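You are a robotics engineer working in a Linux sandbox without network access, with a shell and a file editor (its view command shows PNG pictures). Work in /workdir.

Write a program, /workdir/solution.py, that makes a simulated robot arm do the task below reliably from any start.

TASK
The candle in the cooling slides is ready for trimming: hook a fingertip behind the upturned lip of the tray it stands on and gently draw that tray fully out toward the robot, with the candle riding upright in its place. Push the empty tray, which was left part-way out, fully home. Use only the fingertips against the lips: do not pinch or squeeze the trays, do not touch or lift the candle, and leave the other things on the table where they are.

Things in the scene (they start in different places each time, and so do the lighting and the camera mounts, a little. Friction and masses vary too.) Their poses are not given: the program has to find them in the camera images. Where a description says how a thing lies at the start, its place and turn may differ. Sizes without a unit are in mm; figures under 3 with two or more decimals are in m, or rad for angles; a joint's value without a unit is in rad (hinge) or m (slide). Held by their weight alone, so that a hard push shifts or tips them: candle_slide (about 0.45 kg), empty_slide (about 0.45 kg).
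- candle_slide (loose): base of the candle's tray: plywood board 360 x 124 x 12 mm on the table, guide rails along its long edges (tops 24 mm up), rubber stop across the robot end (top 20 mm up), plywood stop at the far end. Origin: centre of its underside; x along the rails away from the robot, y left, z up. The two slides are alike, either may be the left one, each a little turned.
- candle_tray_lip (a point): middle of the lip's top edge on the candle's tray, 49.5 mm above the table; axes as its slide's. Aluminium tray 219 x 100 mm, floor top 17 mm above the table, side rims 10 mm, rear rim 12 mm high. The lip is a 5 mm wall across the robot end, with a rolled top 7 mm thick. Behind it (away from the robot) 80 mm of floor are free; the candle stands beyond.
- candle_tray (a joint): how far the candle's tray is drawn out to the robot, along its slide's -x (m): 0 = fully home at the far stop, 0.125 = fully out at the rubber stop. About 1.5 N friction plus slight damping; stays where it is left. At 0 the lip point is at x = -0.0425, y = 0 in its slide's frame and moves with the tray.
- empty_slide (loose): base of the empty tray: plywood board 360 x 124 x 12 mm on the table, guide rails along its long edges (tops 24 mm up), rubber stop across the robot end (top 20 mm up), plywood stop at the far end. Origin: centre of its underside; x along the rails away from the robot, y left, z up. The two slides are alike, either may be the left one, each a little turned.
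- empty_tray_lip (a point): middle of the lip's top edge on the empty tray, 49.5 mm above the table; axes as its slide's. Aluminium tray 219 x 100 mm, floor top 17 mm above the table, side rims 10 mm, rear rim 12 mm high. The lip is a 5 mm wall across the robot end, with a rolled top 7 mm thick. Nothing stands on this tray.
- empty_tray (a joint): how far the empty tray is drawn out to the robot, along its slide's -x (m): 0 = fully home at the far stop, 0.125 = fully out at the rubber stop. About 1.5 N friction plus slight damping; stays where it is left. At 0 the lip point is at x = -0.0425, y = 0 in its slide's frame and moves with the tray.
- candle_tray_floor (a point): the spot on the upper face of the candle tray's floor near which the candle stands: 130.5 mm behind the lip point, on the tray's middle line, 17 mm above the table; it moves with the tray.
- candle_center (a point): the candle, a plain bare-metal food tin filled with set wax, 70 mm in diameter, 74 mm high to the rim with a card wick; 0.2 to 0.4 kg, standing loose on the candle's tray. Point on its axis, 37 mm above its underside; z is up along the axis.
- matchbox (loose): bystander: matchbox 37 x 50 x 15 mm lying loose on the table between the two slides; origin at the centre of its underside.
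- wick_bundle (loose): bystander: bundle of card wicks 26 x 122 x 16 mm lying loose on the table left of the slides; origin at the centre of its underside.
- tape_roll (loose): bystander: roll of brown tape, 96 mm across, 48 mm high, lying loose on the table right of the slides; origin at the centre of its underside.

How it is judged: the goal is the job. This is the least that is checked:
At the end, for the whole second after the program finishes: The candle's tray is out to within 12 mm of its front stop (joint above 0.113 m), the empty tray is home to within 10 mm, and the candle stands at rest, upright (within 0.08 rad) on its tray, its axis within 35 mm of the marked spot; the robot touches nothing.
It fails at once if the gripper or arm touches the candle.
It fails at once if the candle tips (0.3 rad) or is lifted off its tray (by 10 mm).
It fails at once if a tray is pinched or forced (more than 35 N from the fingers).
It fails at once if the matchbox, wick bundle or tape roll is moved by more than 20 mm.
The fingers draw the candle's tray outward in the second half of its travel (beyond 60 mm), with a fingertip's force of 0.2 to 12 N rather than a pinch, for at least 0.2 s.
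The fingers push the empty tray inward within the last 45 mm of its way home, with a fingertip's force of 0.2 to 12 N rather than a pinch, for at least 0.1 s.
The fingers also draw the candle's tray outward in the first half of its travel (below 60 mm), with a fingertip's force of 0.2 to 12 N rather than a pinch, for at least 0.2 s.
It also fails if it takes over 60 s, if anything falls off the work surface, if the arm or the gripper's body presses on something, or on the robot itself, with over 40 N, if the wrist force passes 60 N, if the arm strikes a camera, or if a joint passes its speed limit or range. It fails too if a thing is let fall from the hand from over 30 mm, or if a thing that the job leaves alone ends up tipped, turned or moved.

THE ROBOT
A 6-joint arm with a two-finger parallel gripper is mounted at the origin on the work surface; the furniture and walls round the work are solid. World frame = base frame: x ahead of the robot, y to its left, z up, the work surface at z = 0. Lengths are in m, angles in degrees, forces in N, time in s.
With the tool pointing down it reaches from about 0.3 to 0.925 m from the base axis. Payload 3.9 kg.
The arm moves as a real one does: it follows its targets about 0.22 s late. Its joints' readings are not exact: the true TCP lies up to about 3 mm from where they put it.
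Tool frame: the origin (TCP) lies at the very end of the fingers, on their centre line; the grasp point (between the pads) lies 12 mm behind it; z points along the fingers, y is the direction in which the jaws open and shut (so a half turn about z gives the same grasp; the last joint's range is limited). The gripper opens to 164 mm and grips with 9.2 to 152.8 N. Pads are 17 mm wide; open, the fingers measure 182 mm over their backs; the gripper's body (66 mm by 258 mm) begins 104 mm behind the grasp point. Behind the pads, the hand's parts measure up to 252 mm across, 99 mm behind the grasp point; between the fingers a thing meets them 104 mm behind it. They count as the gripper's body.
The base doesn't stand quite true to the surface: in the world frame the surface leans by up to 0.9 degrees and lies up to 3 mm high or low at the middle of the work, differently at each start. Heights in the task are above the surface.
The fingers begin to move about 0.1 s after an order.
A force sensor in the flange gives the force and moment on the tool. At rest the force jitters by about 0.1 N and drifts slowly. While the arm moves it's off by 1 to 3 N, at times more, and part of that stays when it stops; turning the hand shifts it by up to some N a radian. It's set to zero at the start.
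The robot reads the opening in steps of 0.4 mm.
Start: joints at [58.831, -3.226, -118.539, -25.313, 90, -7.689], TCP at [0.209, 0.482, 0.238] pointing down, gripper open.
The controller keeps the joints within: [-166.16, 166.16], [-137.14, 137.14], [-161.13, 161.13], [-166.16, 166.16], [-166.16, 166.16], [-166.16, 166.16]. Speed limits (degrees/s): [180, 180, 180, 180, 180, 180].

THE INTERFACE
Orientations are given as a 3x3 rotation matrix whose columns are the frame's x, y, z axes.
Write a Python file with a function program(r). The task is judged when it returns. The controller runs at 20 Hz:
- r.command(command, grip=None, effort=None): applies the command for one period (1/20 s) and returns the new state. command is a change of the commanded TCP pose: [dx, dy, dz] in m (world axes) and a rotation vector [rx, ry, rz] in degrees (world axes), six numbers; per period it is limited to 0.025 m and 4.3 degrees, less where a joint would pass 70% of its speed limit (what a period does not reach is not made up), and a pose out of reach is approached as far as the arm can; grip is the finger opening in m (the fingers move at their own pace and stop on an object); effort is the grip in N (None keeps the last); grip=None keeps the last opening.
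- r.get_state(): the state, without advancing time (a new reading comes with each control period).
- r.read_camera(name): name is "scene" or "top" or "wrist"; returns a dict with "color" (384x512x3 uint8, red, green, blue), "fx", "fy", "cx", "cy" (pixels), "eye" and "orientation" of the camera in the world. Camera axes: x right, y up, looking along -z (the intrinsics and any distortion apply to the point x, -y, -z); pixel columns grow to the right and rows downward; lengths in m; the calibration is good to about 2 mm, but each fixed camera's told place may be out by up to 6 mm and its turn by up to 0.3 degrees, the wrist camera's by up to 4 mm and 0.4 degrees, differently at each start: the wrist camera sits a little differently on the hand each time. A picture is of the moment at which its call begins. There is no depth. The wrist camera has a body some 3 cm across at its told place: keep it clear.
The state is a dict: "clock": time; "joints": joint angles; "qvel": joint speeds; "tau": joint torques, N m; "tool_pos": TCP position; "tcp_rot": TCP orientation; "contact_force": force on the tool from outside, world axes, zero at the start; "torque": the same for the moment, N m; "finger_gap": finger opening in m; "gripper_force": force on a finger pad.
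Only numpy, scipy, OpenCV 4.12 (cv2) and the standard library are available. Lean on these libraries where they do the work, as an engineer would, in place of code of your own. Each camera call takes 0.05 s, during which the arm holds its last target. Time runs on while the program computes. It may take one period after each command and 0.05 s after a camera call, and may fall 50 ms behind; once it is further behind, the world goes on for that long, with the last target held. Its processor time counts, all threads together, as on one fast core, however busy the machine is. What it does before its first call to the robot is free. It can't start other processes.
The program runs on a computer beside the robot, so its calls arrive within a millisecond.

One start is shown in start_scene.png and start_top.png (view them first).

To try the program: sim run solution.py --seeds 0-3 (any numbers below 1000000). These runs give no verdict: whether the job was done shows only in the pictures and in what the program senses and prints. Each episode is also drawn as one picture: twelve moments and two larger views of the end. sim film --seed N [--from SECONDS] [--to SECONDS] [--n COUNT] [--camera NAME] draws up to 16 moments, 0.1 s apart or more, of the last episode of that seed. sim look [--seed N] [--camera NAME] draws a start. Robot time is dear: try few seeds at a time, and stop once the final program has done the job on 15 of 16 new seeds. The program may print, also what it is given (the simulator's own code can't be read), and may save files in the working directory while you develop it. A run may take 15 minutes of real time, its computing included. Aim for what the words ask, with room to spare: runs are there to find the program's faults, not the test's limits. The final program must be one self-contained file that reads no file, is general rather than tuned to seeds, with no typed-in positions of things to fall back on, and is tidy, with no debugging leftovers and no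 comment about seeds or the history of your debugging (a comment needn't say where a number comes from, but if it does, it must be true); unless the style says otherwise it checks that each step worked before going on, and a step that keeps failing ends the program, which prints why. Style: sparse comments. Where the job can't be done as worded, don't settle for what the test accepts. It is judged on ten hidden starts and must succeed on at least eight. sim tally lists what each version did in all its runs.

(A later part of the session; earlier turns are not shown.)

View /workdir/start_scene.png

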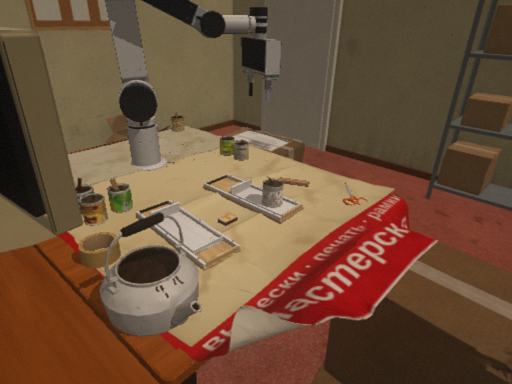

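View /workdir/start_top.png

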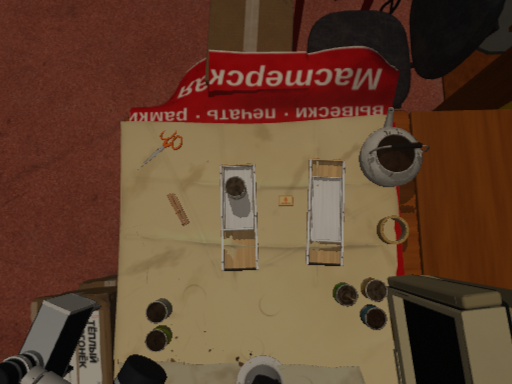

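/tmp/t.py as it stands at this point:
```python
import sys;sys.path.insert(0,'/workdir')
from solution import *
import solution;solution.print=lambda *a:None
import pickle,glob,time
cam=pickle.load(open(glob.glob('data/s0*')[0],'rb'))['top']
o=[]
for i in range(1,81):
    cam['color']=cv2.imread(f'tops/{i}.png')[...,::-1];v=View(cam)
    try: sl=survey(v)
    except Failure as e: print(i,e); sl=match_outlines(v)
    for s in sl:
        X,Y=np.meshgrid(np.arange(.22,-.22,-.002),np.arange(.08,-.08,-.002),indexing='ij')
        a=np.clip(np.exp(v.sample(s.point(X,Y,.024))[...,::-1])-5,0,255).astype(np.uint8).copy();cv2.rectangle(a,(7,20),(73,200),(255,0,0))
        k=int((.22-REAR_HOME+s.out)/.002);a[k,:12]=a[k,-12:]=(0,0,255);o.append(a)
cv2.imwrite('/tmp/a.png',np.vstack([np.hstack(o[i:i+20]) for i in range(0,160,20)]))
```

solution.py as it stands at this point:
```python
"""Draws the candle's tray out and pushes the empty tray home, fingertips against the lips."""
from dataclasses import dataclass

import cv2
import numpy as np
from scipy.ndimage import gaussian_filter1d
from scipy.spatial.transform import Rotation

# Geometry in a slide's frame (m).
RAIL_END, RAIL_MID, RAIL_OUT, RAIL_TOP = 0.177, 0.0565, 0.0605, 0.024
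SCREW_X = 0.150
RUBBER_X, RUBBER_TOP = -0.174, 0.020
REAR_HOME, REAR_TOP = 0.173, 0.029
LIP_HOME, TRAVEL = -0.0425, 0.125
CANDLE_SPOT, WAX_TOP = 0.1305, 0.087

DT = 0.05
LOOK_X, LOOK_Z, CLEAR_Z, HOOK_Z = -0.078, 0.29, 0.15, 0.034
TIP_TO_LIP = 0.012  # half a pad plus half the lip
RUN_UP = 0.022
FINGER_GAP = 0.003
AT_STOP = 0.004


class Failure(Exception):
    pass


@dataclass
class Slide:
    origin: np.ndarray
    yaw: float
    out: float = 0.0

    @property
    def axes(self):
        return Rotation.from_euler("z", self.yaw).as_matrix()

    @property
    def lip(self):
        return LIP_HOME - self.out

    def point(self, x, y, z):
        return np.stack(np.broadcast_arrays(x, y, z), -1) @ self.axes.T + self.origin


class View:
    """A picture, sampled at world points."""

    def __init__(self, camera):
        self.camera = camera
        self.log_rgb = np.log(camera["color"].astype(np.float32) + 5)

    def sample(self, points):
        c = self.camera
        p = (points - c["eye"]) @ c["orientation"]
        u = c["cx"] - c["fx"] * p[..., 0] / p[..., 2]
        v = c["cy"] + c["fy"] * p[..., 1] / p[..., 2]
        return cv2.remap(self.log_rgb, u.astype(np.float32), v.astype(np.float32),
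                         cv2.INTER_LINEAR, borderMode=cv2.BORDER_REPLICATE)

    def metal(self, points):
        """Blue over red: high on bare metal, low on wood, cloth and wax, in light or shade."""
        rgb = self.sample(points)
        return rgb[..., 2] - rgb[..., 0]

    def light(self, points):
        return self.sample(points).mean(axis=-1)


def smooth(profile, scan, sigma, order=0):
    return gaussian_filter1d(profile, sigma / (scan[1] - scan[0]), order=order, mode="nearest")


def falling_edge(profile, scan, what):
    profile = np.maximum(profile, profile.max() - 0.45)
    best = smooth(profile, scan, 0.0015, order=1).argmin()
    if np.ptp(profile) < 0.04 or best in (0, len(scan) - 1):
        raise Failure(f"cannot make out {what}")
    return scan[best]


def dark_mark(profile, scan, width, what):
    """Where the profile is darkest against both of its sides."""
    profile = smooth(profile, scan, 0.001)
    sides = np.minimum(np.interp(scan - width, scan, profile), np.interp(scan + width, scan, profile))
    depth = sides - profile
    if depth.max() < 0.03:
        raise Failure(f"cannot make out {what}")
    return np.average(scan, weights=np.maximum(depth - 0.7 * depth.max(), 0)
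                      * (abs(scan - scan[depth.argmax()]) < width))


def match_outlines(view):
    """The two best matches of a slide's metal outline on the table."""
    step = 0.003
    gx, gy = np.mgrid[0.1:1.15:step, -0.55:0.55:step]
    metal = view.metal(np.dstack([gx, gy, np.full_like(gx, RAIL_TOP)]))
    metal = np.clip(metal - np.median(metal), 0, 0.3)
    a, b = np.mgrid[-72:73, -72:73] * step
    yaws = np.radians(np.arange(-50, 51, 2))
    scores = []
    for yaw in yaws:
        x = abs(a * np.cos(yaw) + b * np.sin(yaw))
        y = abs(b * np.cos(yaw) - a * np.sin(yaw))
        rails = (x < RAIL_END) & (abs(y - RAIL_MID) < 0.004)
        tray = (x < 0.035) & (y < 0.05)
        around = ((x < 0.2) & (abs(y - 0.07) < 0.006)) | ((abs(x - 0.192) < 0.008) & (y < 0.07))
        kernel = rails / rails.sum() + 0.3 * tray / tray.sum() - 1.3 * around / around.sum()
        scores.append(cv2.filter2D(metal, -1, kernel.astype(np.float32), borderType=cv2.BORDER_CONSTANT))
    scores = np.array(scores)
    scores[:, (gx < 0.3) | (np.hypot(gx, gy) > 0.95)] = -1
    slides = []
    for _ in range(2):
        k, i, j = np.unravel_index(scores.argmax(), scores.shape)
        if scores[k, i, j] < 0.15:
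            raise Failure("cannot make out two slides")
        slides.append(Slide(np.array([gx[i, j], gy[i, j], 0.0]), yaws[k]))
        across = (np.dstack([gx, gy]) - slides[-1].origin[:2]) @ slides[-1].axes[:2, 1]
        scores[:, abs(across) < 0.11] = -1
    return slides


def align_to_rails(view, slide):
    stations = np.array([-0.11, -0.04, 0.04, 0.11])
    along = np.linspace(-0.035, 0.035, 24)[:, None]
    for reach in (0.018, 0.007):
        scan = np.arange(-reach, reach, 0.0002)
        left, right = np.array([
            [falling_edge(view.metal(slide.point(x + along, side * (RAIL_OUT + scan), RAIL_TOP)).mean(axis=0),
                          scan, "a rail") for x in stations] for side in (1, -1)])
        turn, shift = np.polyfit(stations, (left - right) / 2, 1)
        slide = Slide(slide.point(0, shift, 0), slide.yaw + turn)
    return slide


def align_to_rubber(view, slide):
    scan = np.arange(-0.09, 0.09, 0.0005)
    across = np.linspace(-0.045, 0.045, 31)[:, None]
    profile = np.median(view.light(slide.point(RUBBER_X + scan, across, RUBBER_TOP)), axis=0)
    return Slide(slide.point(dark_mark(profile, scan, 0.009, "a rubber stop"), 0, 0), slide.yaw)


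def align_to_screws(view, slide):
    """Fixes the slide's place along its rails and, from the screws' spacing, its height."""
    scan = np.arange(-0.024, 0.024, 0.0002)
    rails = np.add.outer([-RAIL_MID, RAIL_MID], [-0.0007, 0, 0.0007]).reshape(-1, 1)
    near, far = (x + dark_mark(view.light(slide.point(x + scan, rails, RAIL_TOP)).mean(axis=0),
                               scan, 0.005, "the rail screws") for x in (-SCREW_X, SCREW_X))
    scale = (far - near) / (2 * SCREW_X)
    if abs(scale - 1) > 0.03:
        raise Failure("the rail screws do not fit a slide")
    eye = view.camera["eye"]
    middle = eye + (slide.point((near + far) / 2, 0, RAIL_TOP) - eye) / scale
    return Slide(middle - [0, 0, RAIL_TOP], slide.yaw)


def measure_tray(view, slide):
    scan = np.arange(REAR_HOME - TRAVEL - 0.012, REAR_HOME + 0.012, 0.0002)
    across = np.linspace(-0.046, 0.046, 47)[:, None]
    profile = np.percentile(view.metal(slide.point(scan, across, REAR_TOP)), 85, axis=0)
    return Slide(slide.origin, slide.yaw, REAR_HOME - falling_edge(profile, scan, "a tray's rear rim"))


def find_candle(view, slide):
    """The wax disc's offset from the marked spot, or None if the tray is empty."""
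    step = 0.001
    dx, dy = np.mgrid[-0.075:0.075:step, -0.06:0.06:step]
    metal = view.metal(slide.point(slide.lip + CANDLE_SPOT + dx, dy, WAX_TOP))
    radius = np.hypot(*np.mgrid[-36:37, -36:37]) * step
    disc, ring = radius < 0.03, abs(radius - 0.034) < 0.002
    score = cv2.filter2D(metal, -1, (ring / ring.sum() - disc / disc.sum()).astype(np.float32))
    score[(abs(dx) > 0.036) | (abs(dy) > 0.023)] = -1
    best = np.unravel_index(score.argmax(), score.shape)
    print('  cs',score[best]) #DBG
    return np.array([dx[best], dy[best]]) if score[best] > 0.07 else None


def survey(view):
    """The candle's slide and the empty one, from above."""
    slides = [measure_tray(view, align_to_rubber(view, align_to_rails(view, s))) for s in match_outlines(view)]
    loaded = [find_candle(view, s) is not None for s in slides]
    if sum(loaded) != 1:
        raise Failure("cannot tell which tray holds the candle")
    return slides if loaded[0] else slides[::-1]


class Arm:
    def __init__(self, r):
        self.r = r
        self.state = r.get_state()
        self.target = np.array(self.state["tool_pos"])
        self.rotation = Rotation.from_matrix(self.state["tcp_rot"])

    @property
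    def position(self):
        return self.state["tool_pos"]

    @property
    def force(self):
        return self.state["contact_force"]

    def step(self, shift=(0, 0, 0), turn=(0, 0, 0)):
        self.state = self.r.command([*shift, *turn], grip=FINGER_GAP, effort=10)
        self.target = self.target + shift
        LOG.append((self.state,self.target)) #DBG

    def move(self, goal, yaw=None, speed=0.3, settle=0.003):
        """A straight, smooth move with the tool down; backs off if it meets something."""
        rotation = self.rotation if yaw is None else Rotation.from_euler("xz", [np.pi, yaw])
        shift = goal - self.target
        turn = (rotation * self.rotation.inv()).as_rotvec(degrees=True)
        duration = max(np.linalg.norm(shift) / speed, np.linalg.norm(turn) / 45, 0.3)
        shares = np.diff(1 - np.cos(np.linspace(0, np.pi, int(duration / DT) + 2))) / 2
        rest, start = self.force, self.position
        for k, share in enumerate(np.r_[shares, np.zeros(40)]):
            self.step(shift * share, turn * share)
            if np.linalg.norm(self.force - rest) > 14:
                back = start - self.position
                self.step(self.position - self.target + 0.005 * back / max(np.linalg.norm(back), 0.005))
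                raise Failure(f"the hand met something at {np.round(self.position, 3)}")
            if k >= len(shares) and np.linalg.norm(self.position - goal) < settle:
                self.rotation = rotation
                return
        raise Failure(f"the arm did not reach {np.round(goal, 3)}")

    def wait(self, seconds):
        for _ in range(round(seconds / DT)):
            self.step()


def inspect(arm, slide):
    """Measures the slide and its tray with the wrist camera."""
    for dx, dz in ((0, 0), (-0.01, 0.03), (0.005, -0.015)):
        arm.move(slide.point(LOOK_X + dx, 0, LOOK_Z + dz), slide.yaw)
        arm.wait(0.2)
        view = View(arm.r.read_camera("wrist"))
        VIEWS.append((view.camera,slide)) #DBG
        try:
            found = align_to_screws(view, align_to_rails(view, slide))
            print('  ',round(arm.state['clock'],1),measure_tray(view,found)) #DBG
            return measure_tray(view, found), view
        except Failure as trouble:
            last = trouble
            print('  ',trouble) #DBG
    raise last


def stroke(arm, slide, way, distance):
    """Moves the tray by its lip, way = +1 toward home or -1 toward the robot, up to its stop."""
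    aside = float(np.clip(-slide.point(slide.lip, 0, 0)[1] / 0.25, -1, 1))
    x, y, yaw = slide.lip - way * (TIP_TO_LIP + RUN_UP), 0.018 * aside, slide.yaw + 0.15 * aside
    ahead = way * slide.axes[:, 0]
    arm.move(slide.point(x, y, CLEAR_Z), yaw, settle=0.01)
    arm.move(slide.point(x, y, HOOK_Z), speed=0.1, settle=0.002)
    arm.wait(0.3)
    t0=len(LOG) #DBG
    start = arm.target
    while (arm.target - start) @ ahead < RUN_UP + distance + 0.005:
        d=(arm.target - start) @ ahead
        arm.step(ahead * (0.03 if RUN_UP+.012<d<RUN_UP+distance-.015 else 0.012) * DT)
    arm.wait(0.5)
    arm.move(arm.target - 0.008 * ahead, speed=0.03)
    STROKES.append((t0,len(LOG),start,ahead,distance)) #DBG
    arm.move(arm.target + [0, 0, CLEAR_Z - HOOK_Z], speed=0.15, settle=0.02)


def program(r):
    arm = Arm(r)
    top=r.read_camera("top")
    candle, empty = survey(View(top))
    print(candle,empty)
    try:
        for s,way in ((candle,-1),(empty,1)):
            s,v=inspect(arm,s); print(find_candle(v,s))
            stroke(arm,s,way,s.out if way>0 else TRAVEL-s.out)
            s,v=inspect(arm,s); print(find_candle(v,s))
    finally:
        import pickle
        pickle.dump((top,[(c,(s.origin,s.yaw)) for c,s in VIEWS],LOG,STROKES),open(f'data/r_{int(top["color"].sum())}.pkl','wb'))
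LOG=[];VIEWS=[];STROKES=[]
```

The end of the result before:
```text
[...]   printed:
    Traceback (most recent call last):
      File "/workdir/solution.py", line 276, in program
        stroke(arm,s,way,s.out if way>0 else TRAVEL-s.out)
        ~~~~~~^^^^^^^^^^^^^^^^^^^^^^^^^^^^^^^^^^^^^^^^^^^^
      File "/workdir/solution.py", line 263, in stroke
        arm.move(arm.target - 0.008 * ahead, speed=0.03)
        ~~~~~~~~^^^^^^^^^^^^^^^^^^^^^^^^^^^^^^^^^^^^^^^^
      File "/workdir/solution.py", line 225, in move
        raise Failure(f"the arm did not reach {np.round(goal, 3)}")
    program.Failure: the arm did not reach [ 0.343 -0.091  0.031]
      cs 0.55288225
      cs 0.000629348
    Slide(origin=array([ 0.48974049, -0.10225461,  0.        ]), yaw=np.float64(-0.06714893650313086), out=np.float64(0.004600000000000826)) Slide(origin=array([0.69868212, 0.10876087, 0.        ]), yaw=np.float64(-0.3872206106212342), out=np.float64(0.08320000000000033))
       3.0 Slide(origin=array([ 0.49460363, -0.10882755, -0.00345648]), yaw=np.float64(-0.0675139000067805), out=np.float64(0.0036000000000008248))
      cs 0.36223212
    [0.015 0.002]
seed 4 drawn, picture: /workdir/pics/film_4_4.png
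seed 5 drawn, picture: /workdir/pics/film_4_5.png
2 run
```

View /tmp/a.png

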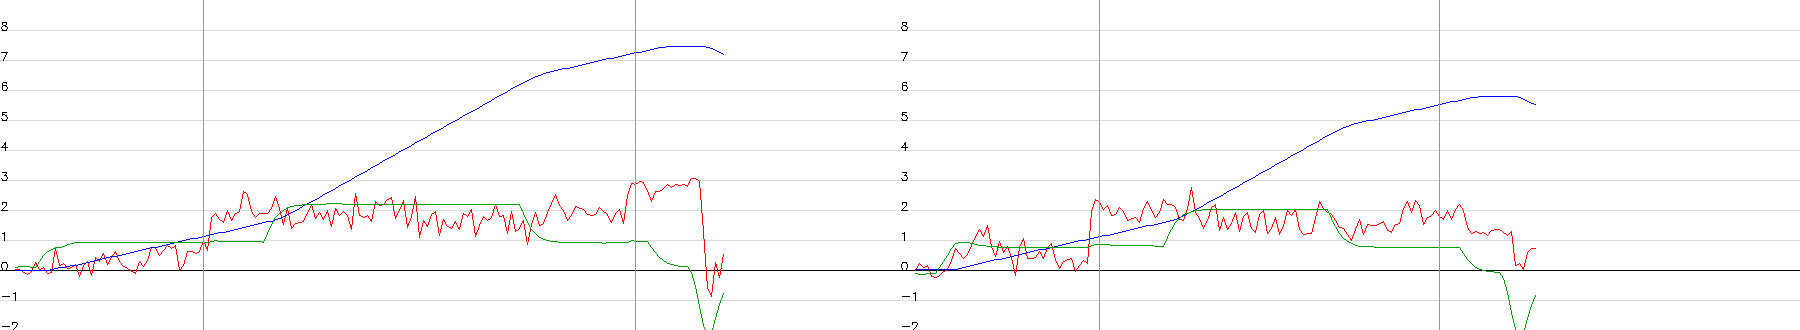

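```bash
cd /workdir; cat > /tmp/t.py <<'E'
import pickle,glob,cv2,numpy as np,os
np.set_printoptions(precision=4,suppress=True,linewidth=200)
fs=sorted(glob.glob('data/r_*'),key=os.path.getmtime)
for f in fs:
    top,V,L,S=pickle.load(open(f,'rb'))
    if len(V)>3:
        a=[cv2.resize(c['color'][:250,156:356,::-1],None,fx=3,fy=3,interpolation=cv2.INTER_CUBIC) for c,s in V]
        cv2.imwrite('/tmp/a.png',np.vstack([np.hstack(a[:3]),np.hstack(a[3:6])]))
    else:
        for s,t in L[-190::5]: print(round(s['clock'],2),s['tool_pos'],t,s['contact_force'].round(1),s['joints'].round(1))
E
python3 /tmp/t.py
```

View /tmp/a.png

View /workdir/pics/film_4_4.png

```text
6.63 [ 0.4738 -0.0994  0.0311] [ 0.4711 -0.0996  0.0305] [ 3.5 -1.2 -0.3] [ -20.2   19.4 -141.7  -71.1   90.   -20. ]
6.88 [ 0.4708 -0.0992  0.0312] [ 0.4681 -0.0994  0.0305] [ 3.2 -1.  -0.3] [ -20.3   19.2 -142.1  -71.4   90.   -20.1]
7.13 [ 0.4679 -0.099   0.0311] [ 0.4651 -0.0992  0.0305] [ 3.1 -1.3 -0.2] [ -20.4   19.  -142.6  -71.7   90.   -20.2]
7.38 [ 0.4648 -0.0988  0.0311] [ 0.4621 -0.099   0.0305] [ 3.4 -1.5 -0.3] [ -20.5   18.8 -143.1  -71.9   90.   -20.3]
7.63 [ 0.4619 -0.0986  0.0311] [ 0.4591 -0.0988  0.0305] [ 3.2 -1.  -0.2] [ -20.6   18.6 -143.5  -72.2   90.   -20.4]
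7.88 [ 0.4589 -0.0984  0.0312] [ 0.4561 -0.0986  0.0305] [ 3.4 -1.  -0.2] [ -20.7   18.3 -144.   -72.4   90.   -20.5]
8.13 [ 0.4561 -0.0982  0.0313] [ 0.4531 -0.0984  0.0305] [ 4.7 -0.1 -0.9] [ -20.8   18.1 -144.5  -72.7   90.   -20.6]
8.38 [ 0.453  -0.098   0.0312] [ 0.4501 -0.0982  0.0305] [ 5.1 -1.1 -1. ] [ -20.9   17.9 -144.9  -73.    90.   -20.7]
8.63 [ 0.4497 -0.0978  0.0312] [ 0.4444 -0.0978  0.0305] [ 5.3 -0.7 -0.5] [ -21.1   17.7 -145.5  -73.2   90.   -20.8]
8.88 [ 0.4434 -0.0974  0.0312] [ 0.4369 -0.0973  0.0305] [ 4.9 -1.1 -0. ] [ -21.3   17.3 -146.4  -73.8   90.   -21.1]
9.13 [ 0.436  -0.0969  0.0312] [ 0.4295 -0.0968  0.0305] [ 5.1 -0.2  0.3] [ -21.6   16.8 -147.6  -74.4   90.   -21.3]
9.38 [ 0.4286 -0.0964  0.0312] [ 0.422  -0.0963  0.0305] [ 4.6 -0.8  0.1] [ -21.9   16.3 -148.7  -75.1   90.   -21.7]
9.63 [ 0.4211 -0.0959  0.0312] [ 0.4145 -0.0958  0.0305] [ 5.3 -0.8  0.6] [ -22.2   15.8 -149.9  -75.7   90.   -22. ]
9.88 [ 0.4136 -0.0954  0.0312] [ 0.407  -0.0953  0.0305] [ 4.4 -1.   0. ] [ -22.5   15.2 -151.   -76.4   90.   -22.3]
10.13 [ 0.4061 -0.0949  0.0311] [ 0.3995 -0.0948  0.0305] [ 5.3 -0.7 -0. ] [ -22.9   14.8 -152.2  -77.    90.   -22.6]
10.38 [ 0.3986 -0.0944  0.0312] [ 0.3921 -0.0943  0.0305] [ 4.9 -1.3  0.1] [ -23.2   14.3 -153.4  -77.7   90.   -23. ]
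10.63 [ 0.3911 -0.0939  0.0312] [ 0.3846 -0.0938  0.0305] [ 4.9 -1.2  0.3] [ -23.6   13.8 -154.5  -78.4   90.   -23.3]
10.88 [ 0.3836 -0.0934  0.0312] [ 0.3771 -0.0933  0.0305] [ 4.7 -1.8  0.5] [ -23.9   13.3 -155.7  -79.    90.   -23.7]
11.13 [ 0.3762 -0.0929  0.0312] [ 0.3696 -0.0927  0.0305] [ 4.6 -1.2  0.2] [ -24.3   12.8 -156.8  -79.7   90.   -24.1]
11.38 [ 0.3687 -0.0923  0.0311] [ 0.3621 -0.0922  0.0305] [ 4.8 -0.9  0.1] [ -24.7   12.4 -157.9  -80.4   90.   -24.5]
11.63 [ 0.3612 -0.0918  0.0312] [ 0.3546 -0.0917  0.0305] [ 5.  -0.7  0.8] [ -25.1   11.9 -159.1  -81.1   90.   -24.9]
11.88 [ 0.355  -0.0914  0.0311] [ 0.3516 -0.0915  0.0305] [ 4.5 -1.8  0.5] [ -25.5   11.6 -160.   -81.7   90.   -25.3]
12.13 [ 0.3515 -0.0912  0.0312] [ 0.3487 -0.0913  0.0305] [ 5.4 -1.7  0.4] [ -25.7   11.4 -160.6  -82.    90.   -25.5]
12.38 [ 0.3487 -0.091   0.0313] [ 0.3457 -0.0911  0.0305] [ 4.6 -1.3 -1.5] [ -25.9   11.1 -161.   -82.2   90.   -25.6]
12.63 [ 0.3473 -0.0911  0.0321] [ 0.3427 -0.0909  0.0305] [ 4.4 -1.1 -1. ] [ -26.    10.6 -161.1  -81.7   90.   -25.8]
12.88 [ 0.346  -0.0913  0.0329] [ 0.3397 -0.0907  0.0305] [ 4.4 -0.7 -1.3] [ -26.1   10.1 -161.1  -81.    90.   -25.9]
13.13 [ 0.3446 -0.0916  0.0338] [ 0.3367 -0.0905  0.0305] [ 4.6 -0.9 -2.2] [ -26.2    9.5 -161.1  -80.3   90.   -26. ]
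13.38 [ 0.3432 -0.0919  0.0347] [ 0.3349 -0.0904  0.0305] [ 4.9 -1.  -2. ] [ -26.4    8.9 -161.1  -79.6   90.   -26.1]
13.63 [ 0.3427 -0.092   0.035 ] [ 0.3349 -0.0904  0.0305] [ 4.6 -1.  -2.1] [ -26.4    8.7 -161.1  -79.4   90.   -26.2]
13.88 [ 0.3426 -0.092   0.035 ] [ 0.3369 -0.0905  0.0305] [ 4.8 -0.8 -1.7] [ -26.4    8.7 -161.1  -79.3   90.   -26.2]
14.13 [ 0.3448 -0.0921  0.0344] [ 0.3429 -0.0909  0.0305] [ 2.6 -0.6 -0.1] [ -26.2    8.9 -160.6  -79.    89.9  -26. ]
14.38 [ 0.3493 -0.0926  0.0348] [ 0.3429 -0.0909  0.0305] [ 3.  -0.9 -0.5] [ -26.     9.2 -160.   -78.7   89.9  -25.7]
14.63 [ 0.3501 -0.0926  0.0349] [ 0.3429 -0.0909  0.0305] [ 2.7 -0.8 -0.2] [ -25.9    9.2 -159.9  -78.7   89.9  -25.7]
14.88 [ 0.3502 -0.0925  0.0349] [ 0.3429 -0.0909  0.0305] [ 2.4 -1.   0.1] [ -25.9    9.2 -159.9  -78.7   89.9  -25.7]
15.13 [ 0.3503 -0.0925  0.0349] [ 0.3429 -0.0909  0.0305] [ 2.4 -1.2  0.3] [ -25.9    9.2 -159.9  -78.7   90.   -25.7]
15.38 [ 0.3503 -0.0925  0.0349] [ 0.3429 -0.0909  0.0305] [ 2.  -1.1  0.2] [ -25.9    9.2 -159.9  -78.7   90.   -25.7]
15.63 [ 0.3503 -0.0925  0.0349] [ 0.3429 -0.0909  0.0305] [ 2.3 -0.9 -0.1] [ -25.9    9.2 -159.9  -78.7   90.   -25.7]
15.88 [ 0.3503 -0.0925  0.0349] [ 0.3429 -0.0909  0.0305] [ 2.2 -0.9  0.1] [ -25.9    9.2 -159.9  -78.7   90.   -25.7]
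```

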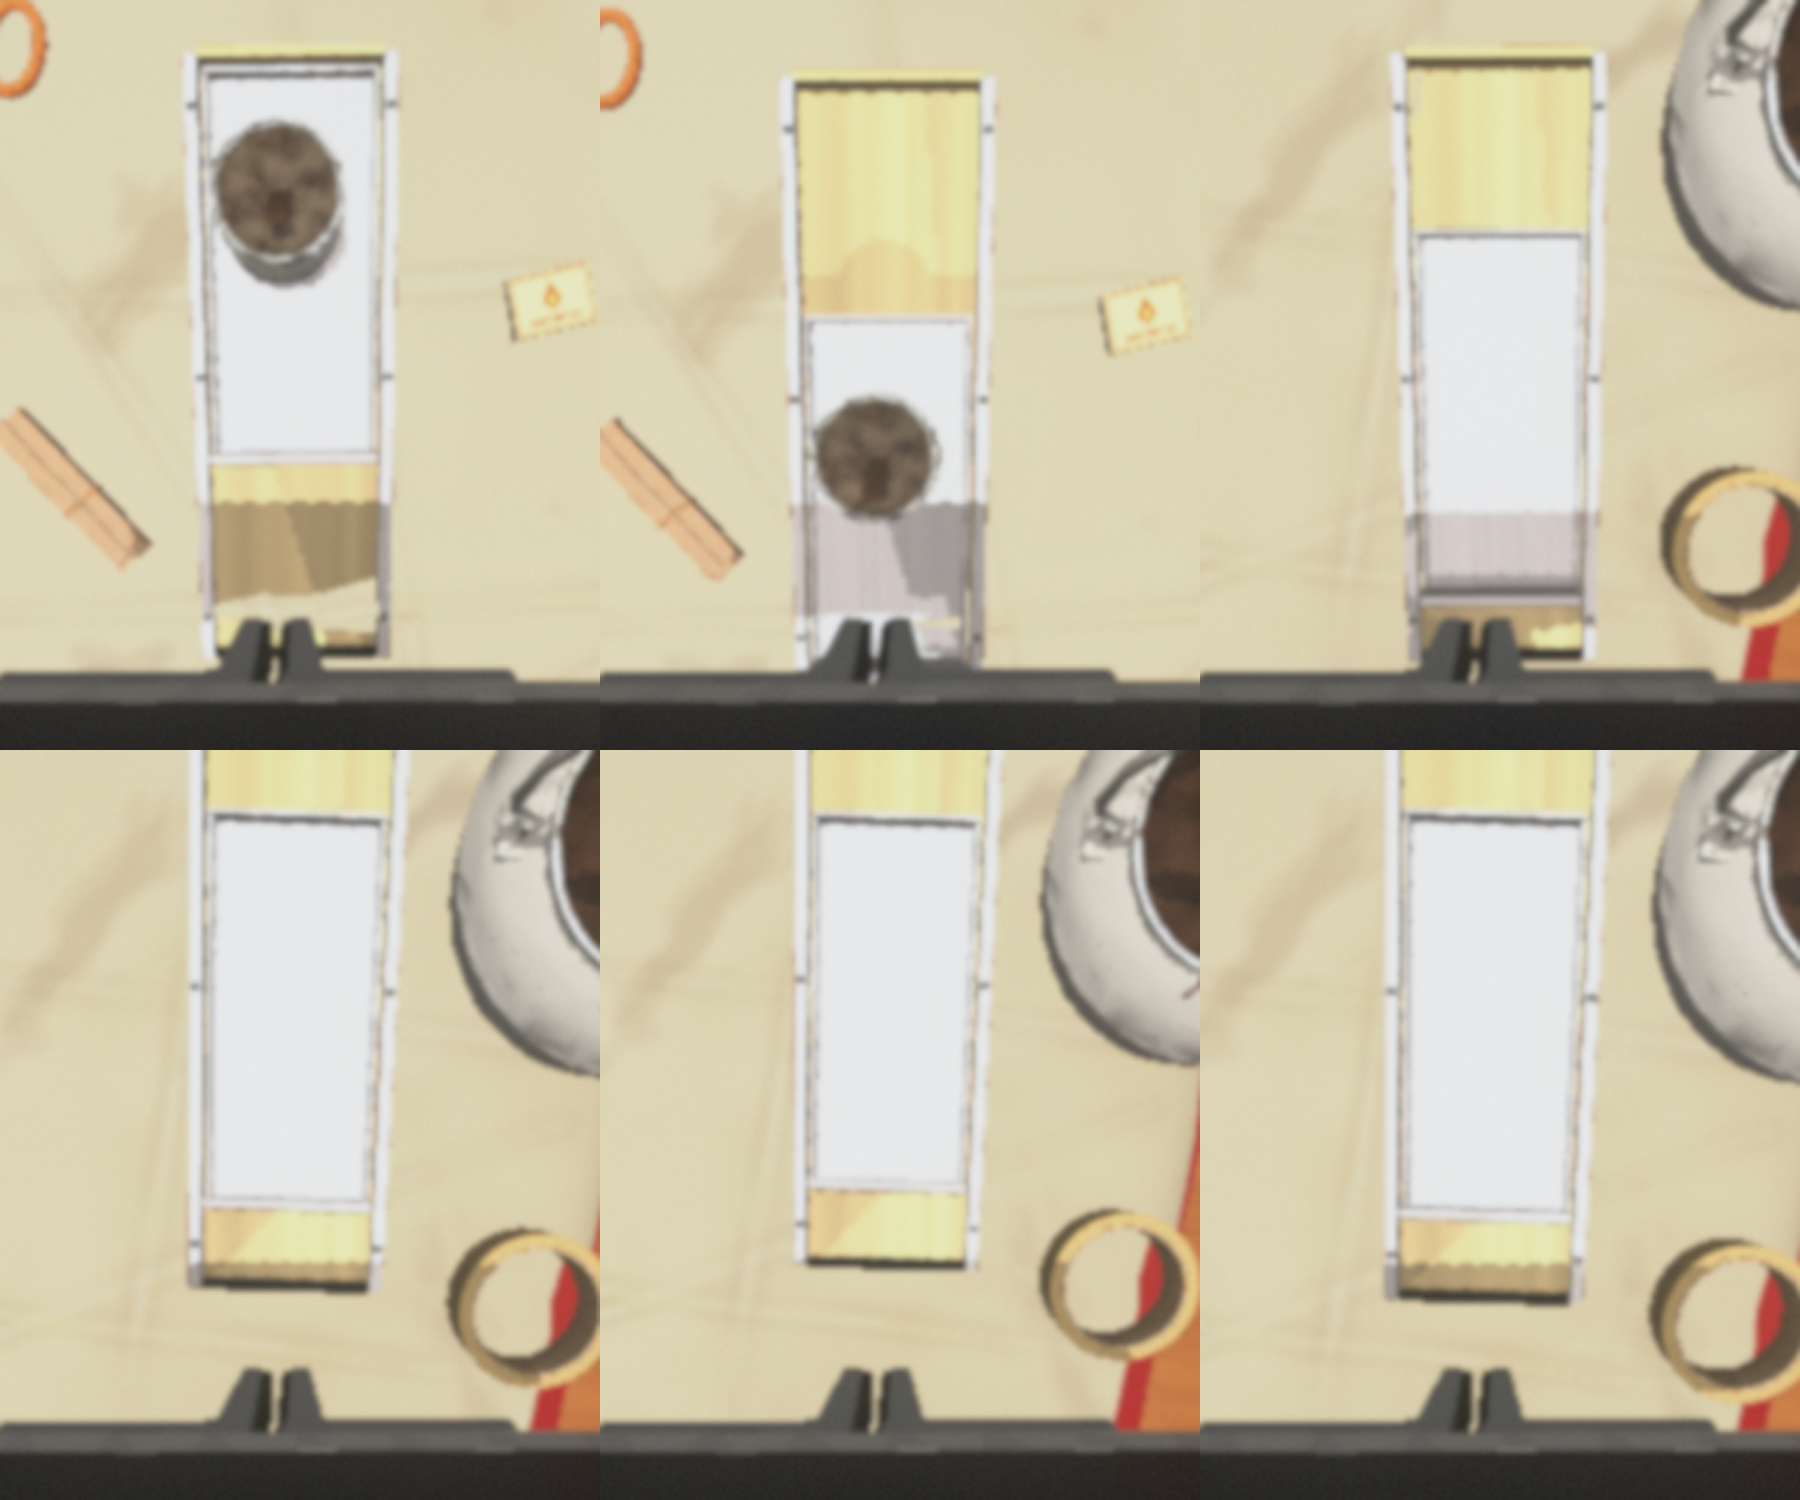

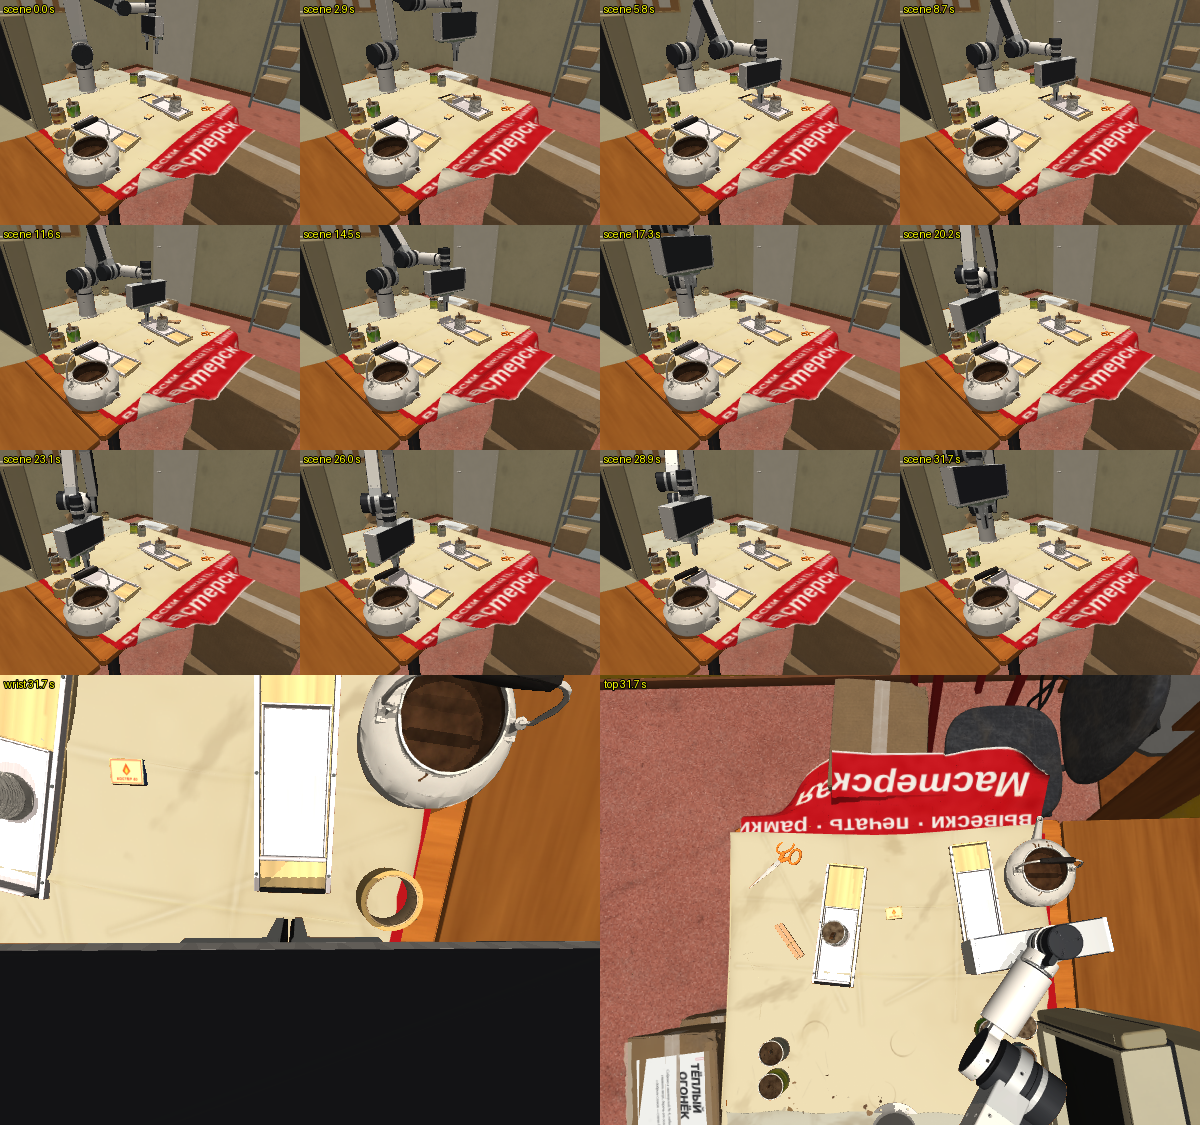

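```bash
cd /workdir; cat > /tmp/p.py <<'E'
import pickle,glob,cv2,numpy as np,os,sys
fs=sorted(glob.glob('data/r_*'),key=os.path.getmtime)[-int(sys.argv[1]):]
rows=[]
for f in fs:
    top,V,L,S=pickle.load(open(f,'rb'))
    row=[]
    for t0,t1,start,ahead,dist in S[:2]:
        im=np.full((330,900,3),255,np.uint8)
        side=np.cross([0,0,1],ahead)
        F=np.array([s['contact_force'] for s,t in L[t0-6:t1]]);F-=F[:6].mean(0)
        d=np.array([(s['tool_pos']-start)@ahead for s,t in L[t0-6:t1]]);z=np.array([s['tool_pos'][2] for s,t in L[t0-6:t1]])
        for k in range(-2,9): cv2.line(im,(0,270-30*k),(900,270-30*k),(0,0,0) if k==0 else (220,220,220));cv2.putText(im,str(k),(0,270-30*k),0,.4,(0,0,0))
        x=np.arange(len(F))*4+15
        for y,col in ((270+30*F@ahead,(0,0,255)),(270-d*1500,(200,200,0)),(270-30*F[:,2],(255,0,0)),(270-30*F@side,(0,160,0)),(270-(z-.02)*6000,(200,0,200))): cv2.polylines(im,[np.c_[x,y].astype(np.int32)],False,col)
        for m in (.022,.022+dist):
            k=np.argmax(d>=m);cv2.line(im,(x[k],0),(x[k],330),(150,150,150))
        row.append(im)
    if len(row)==1: row.append(row[0]*0)
    if len(row)==2: rows.append(np.hstack(row))
cv2.imwrite('/tmp/a.png',np.vstack(rows))
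E
python3 /tmp/p.py 2; sim film --seed 4 --from 19 --to 27 --n 6 --camera wrist
```

View /tmp/a.png

```text
picture: /workdir/pics/part_0_4.png
```

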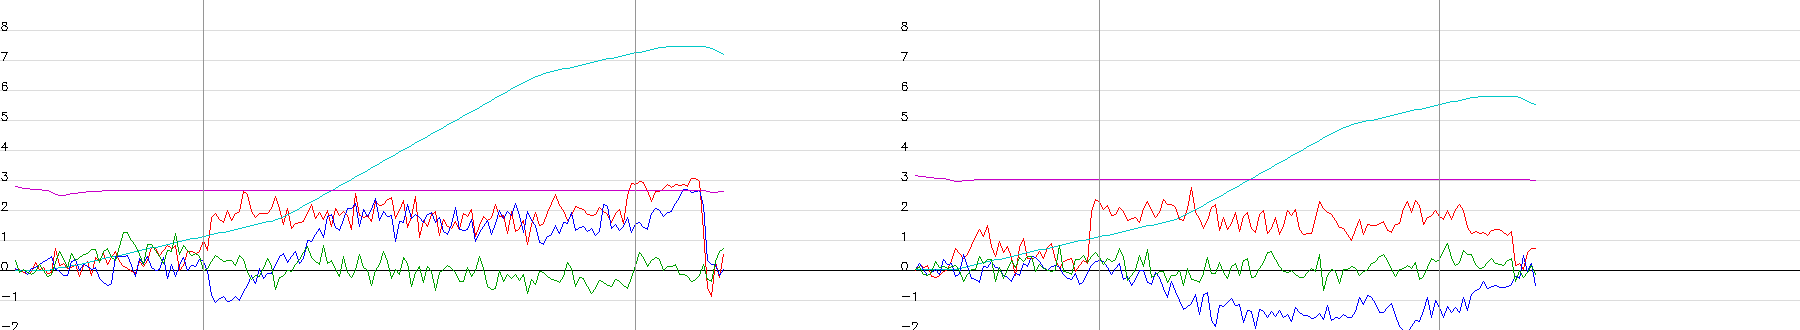

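```bash
cd /workdir; python3 - <<'E'
s=open('solution.py').read()
s=s.replace("REAR_HOME, REAR_TOP = 0.173","REAR_HOME, REAR_TOP = 0.175")
s=s.replace("LIP_HOME, TRAVEL = -0.0425, 0.125","LIP_HOME, ROLL_Z, TRAVEL = -0.0425, 0.046, 0.125")
a=s.index("DT = 0.05");b=s.index("class Failure")
s=s[:a]+'''DT = 0.05
LOOK_X, LOOK_Z, CLEAR_Z = -0.086, 0.29, 0.15
TIP_TO_LIP = 0.012  # half a pad plus half the lip
FINGER_GAP = 0.003
RUN_UP, FEEL_RANGE = 0.020, 0.012
CREEP, GLIDE = 0.012, 0.035
AT_STOP = 0.004


'''+s[b:]
s=s.replace('''@dataclass
class Slide:''','''@dataclass
class Job:
    name: str
    way: int  # along the slide's x
    goal: float
    lean: float  # of the hand, away from the robot
    tip_z: float
    sink: float


# A slide grips the table barely harder than its tray grips the slide. The fingertip sinks as it
# goes, so that the pad's friction holds the slide down instead of lifting it.
DRAW = Job("the candle's tray", -1, TRAVEL, np.radians(10), 0.037, 0.009)
PUSH = Job("the empty tray", 1, 0.0, np.radians(15), 0.036, 0.010)


@dataclass
class Slide:''')
s=s.replace('''        across = (np.dstack([gx, gy]) - slides[-1].origin[:2]) @ slides[-1].axes[:2, 1]
        scores[:, abs(across) < 0.11] = -1
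''','''        local = (np.dstack([gx, gy]) - slides[-1].origin[:2]) @ slides[-1].axes[:2, :2]
        scores[:, (abs(local) < [0.35, 0.11]).all(axis=-1)] = -1
''')
s=s.replace("def move(self, goal, yaw=None, speed=0.3, settle=0.003):","def move(self, goal, rotation=None, speed=0.3, settle=0.003):")
s=s.replace("A straight, smooth move with the tool down;","A straight, smooth move;")
s=s.replace('''self.rotation if yaw is None else Rotation.from_euler("xz", [np.pi, yaw])''','''self.rotation if rotation is None else rotation''')
s=s.replace("LOOK_Z + dz), slide.yaw)","LOOK_Z + dz), slide.hand())")
s=s.replace('''

class View:''','''
    def hand(self, lean=0.0):
        """Tool down, jaws across the slide."""
        return Rotation.from_euler("xyz", [np.pi, lean, self.yaw])


class View:''')
a=s.index("def stroke(")
s=s[:a]+'''def first_touch(samples):
    """The travel at which the resisting force steps up, or None if it has not."""
    if len(samples) < 12:
        return None
    travel, force = np.array(samples).T
    n = len(force)
    split = np.arange(8, n - 3)
    before = np.cumsum(force)[split - 1]
    rise = (force.sum() - before) / (n - split) - before / split
    best = np.argmax(rise * np.sqrt(split * (n - split)))
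    return travel[split[best] - 1] if rise[best] > 0.6 else None


def stroke(arm, slide, job):
    """Feels for the lip, then moves it by the tray's measured distance from its stop."""
    ahead = job.way * slide.axes[:, 0]
    distance = abs(job.goal - slide.out)
    slope = min(job.sink / (RUN_UP + distance), 0.15)
    overhang = np.tan(job.lean) if job.way > 0 else 0.0
    x = slide.lip - job.way * (TIP_TO_LIP + RUN_UP) - (ROLL_Z - job.tip_z) * overhang
    # Off centre toward the table's middle, to keep the wide hand from what stands at the sides.
    y = np.clip(-0.08 * slide.point(x, 0, 0)[1], -0.018, 0.018)
    arm.move(slide.point(x, y, CLEAR_Z), slide.hand(job.lean), settle=0.01)
    arm.move(slide.point(x, y, job.tip_z), speed=0.1, settle=0.002)
    arm.wait(0.3)

    t0=len(LOG) #DBG
    start, start_target, rest = arm.position, arm.target, arm.force
    samples, touch, sent = [], None, 0.0
    end = RUN_UP + FEEL_RANGE + 0.003
    while sent < end:
        near_contact = sent < RUN_UP + FEEL_RANGE + 0.003 or sent > end - 0.008
        advance = min((CREEP if near_contact else GLIDE) * DT, end - sent + 1e-6)
        arm.step(advance * (ahead - [0, 0, slope]))
        sent += advance
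        travel, load = (arm.position - start) @ ahead, arm.force - rest
        if -load @ ahead > 6 or np.linalg.norm(load) > 10:
            print('guard',travel,load) #DBG
            break
        if 0.003 < travel < RUN_UP + FEEL_RANGE:
            samples.append((travel, -load @ ahead))
            touch = first_touch(samples)
            end = RUN_UP + FEEL_RANGE + 0.003 if touch is None else touch + distance / (1 + slope * overhang)+.003
    else:
        arm.wait(0.5)
    print('touch',touch,'dist',distance,'minq3',min(s['joints'][2] for s,t in LOG[t0:])) #DBG
    arm.move(arm.target - 0.01 * ahead, speed=0.04)
    STROKES.append((t0,len(LOG),start,ahead,distance)) #DBG
    arm.move(arm.target + [0, 0, CLEAR_Z - job.tip_z], speed=0.15, settle=0.02)


def program(r):
    arm = Arm(r)
    top=r.read_camera("top")
    candle, empty = survey(View(top))
    print(candle,empty)
    try:
        for s,job in ((candle,DRAW),(empty,PUSH)):
            s,v=inspect(arm,s); print(find_candle(v,s))
            stroke(arm,s,job)
            s,v=inspect(arm,s); print(find_candle(v,s))
    finally:
        import pickle
        pickle.dump((top,[(c,(s.origin,s.yaw)) for c,s in VIEWS],LOG,STROKES),open(f'data/r_{int(top["color"].sum())}.pkl','wb'))
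LOG=[];VIEWS=[];STROKES=[]
'''
open('solution.py','w').write(s)
E
sim run solution.py --seeds 4-5; sed -i 's/\.022/.020/g' /tmp/p.py; python3 /tmp/p.py 2
```

View /tmp/a.png

```text
seed 4: ran (29.11 s, 0.36 s of it while the program computed)
  peaks (forces smoothed over 0.04 s; joint_speed as a share of its limit): {'wrist_N': 6.77, 'joint_speed': 0.36}
  printed:
      cs 0.000770725
      cs 0.49453336
    Slide(origin=array([0.59191099, 0.14779475, 0.        ]), yaw=np.float64(-0.1324365591376486), out=np.float64(0.004200000000000814)) Slide(origin=array([ 0.55689541, -0.2716024 ,  0.        ]), yaw=np.float64(0.1297723255610063), out=np.float64(0.08820000000000029))
       2.6 Slide(origin=array([ 5.98874459e-01,  1.43829791e-01, -5.42362351e-04]), yaw=np.float64(-0.12466283650991142), out=np.float64(0.004800000000000804))
      cs 0.2784296
    [0.008 0.007]
    touch 0.020923112865497865 dist 0.1201999999999992 minq3 -135.2427531649462
       14.6 Slide(origin=array([ 0.59671053,  0.14397467, -0.00166574]), yaw=np.float64(-0.12601320147341505), out=np.float64(0.12580000000000008))
      cs 0.24087715
    [0.007 0.006]
       16.7 Slide(origin=array([ 5.6457441e-01, -2.7767870e-01,  5.5238256e-04]), yaw=np.float64(0.13466283650991137), out=np.float64(0.09020000000000028))
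      cs 4.7821934e-05
    None
    touch 0.019601773911736772 dist 0.09020000000000028 minq3 -129.38865091583773
       27.8 Slide(origin=array([ 0.56775848, -0.27763537,  0.00076693]), yaw=np.float64(0.13291101169239314), out=np.float64(0.0012000000000008115))
      cs 0.00030567104
    None
seed 5: ran (28.86 s, 0.36 s of it while the program computed)
  peaks (forces smoothed over 0.04 s; joint_speed as a share of its limit): {'wrist_N': 7.43, 'joint_speed': 0.41}
  printed:
      cs 0.55288225
      cs 0.000629348
    Slide(origin=array([ 0.48974049, -0.10225461,  0.        ]), yaw=np.float64(-0.06714893650313086), out=np.float64(0.006600000000000772)) Slide(origin=array([0.69868212, 0.10876087, 0.        ]), yaw=np.float64(-0.3872206106212342), out=np.float64(0.0852000000000003))
       3.0 Slide(origin=array([ 0.4946115 , -0.10885155, -0.00362356]), yaw=np.float64(-0.06740441095568561), out=np.float64(0.005600000000000771))
      cs 0.3591601
    [0.017 0.002]
    touch 0.02455277552710303 dist 0.11939999999999923 minq3 -153.2542822973521
       15.0 Slide(origin=array([ 0.49151875, -0.1083785 , -0.00410744]), yaw=np.float64(-0.06871827956882429), out=np.float64(0.12540000000000007))
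      cs 0.29445782
    [0.016 0.001]
       16.7 Slide(origin=array([ 0.70346098,  0.10270621, -0.00128075]), yaw=np.float64(-0.382512581424154), out=np.float64(0.08640000000000031))
      cs 0.0007089517
    None
    touch 0.01658413975512291 dist 0.08640000000000031 minq3 -114.39626381260857
       27.5 Slide(origin=array([ 7.06486381e-01,  1.01992329e-01, -6.17622517e-04]), yaw=np.float64(-0.3807242602562708), out=np.float64(0.001400000000000845))
      cs 0.00036690876
    None
seed 4 drawn, picture: /workdir/pics/film_6_4.png
seed 5 drawn, picture: /workdir/pics/film_6_5.png
2 run
```

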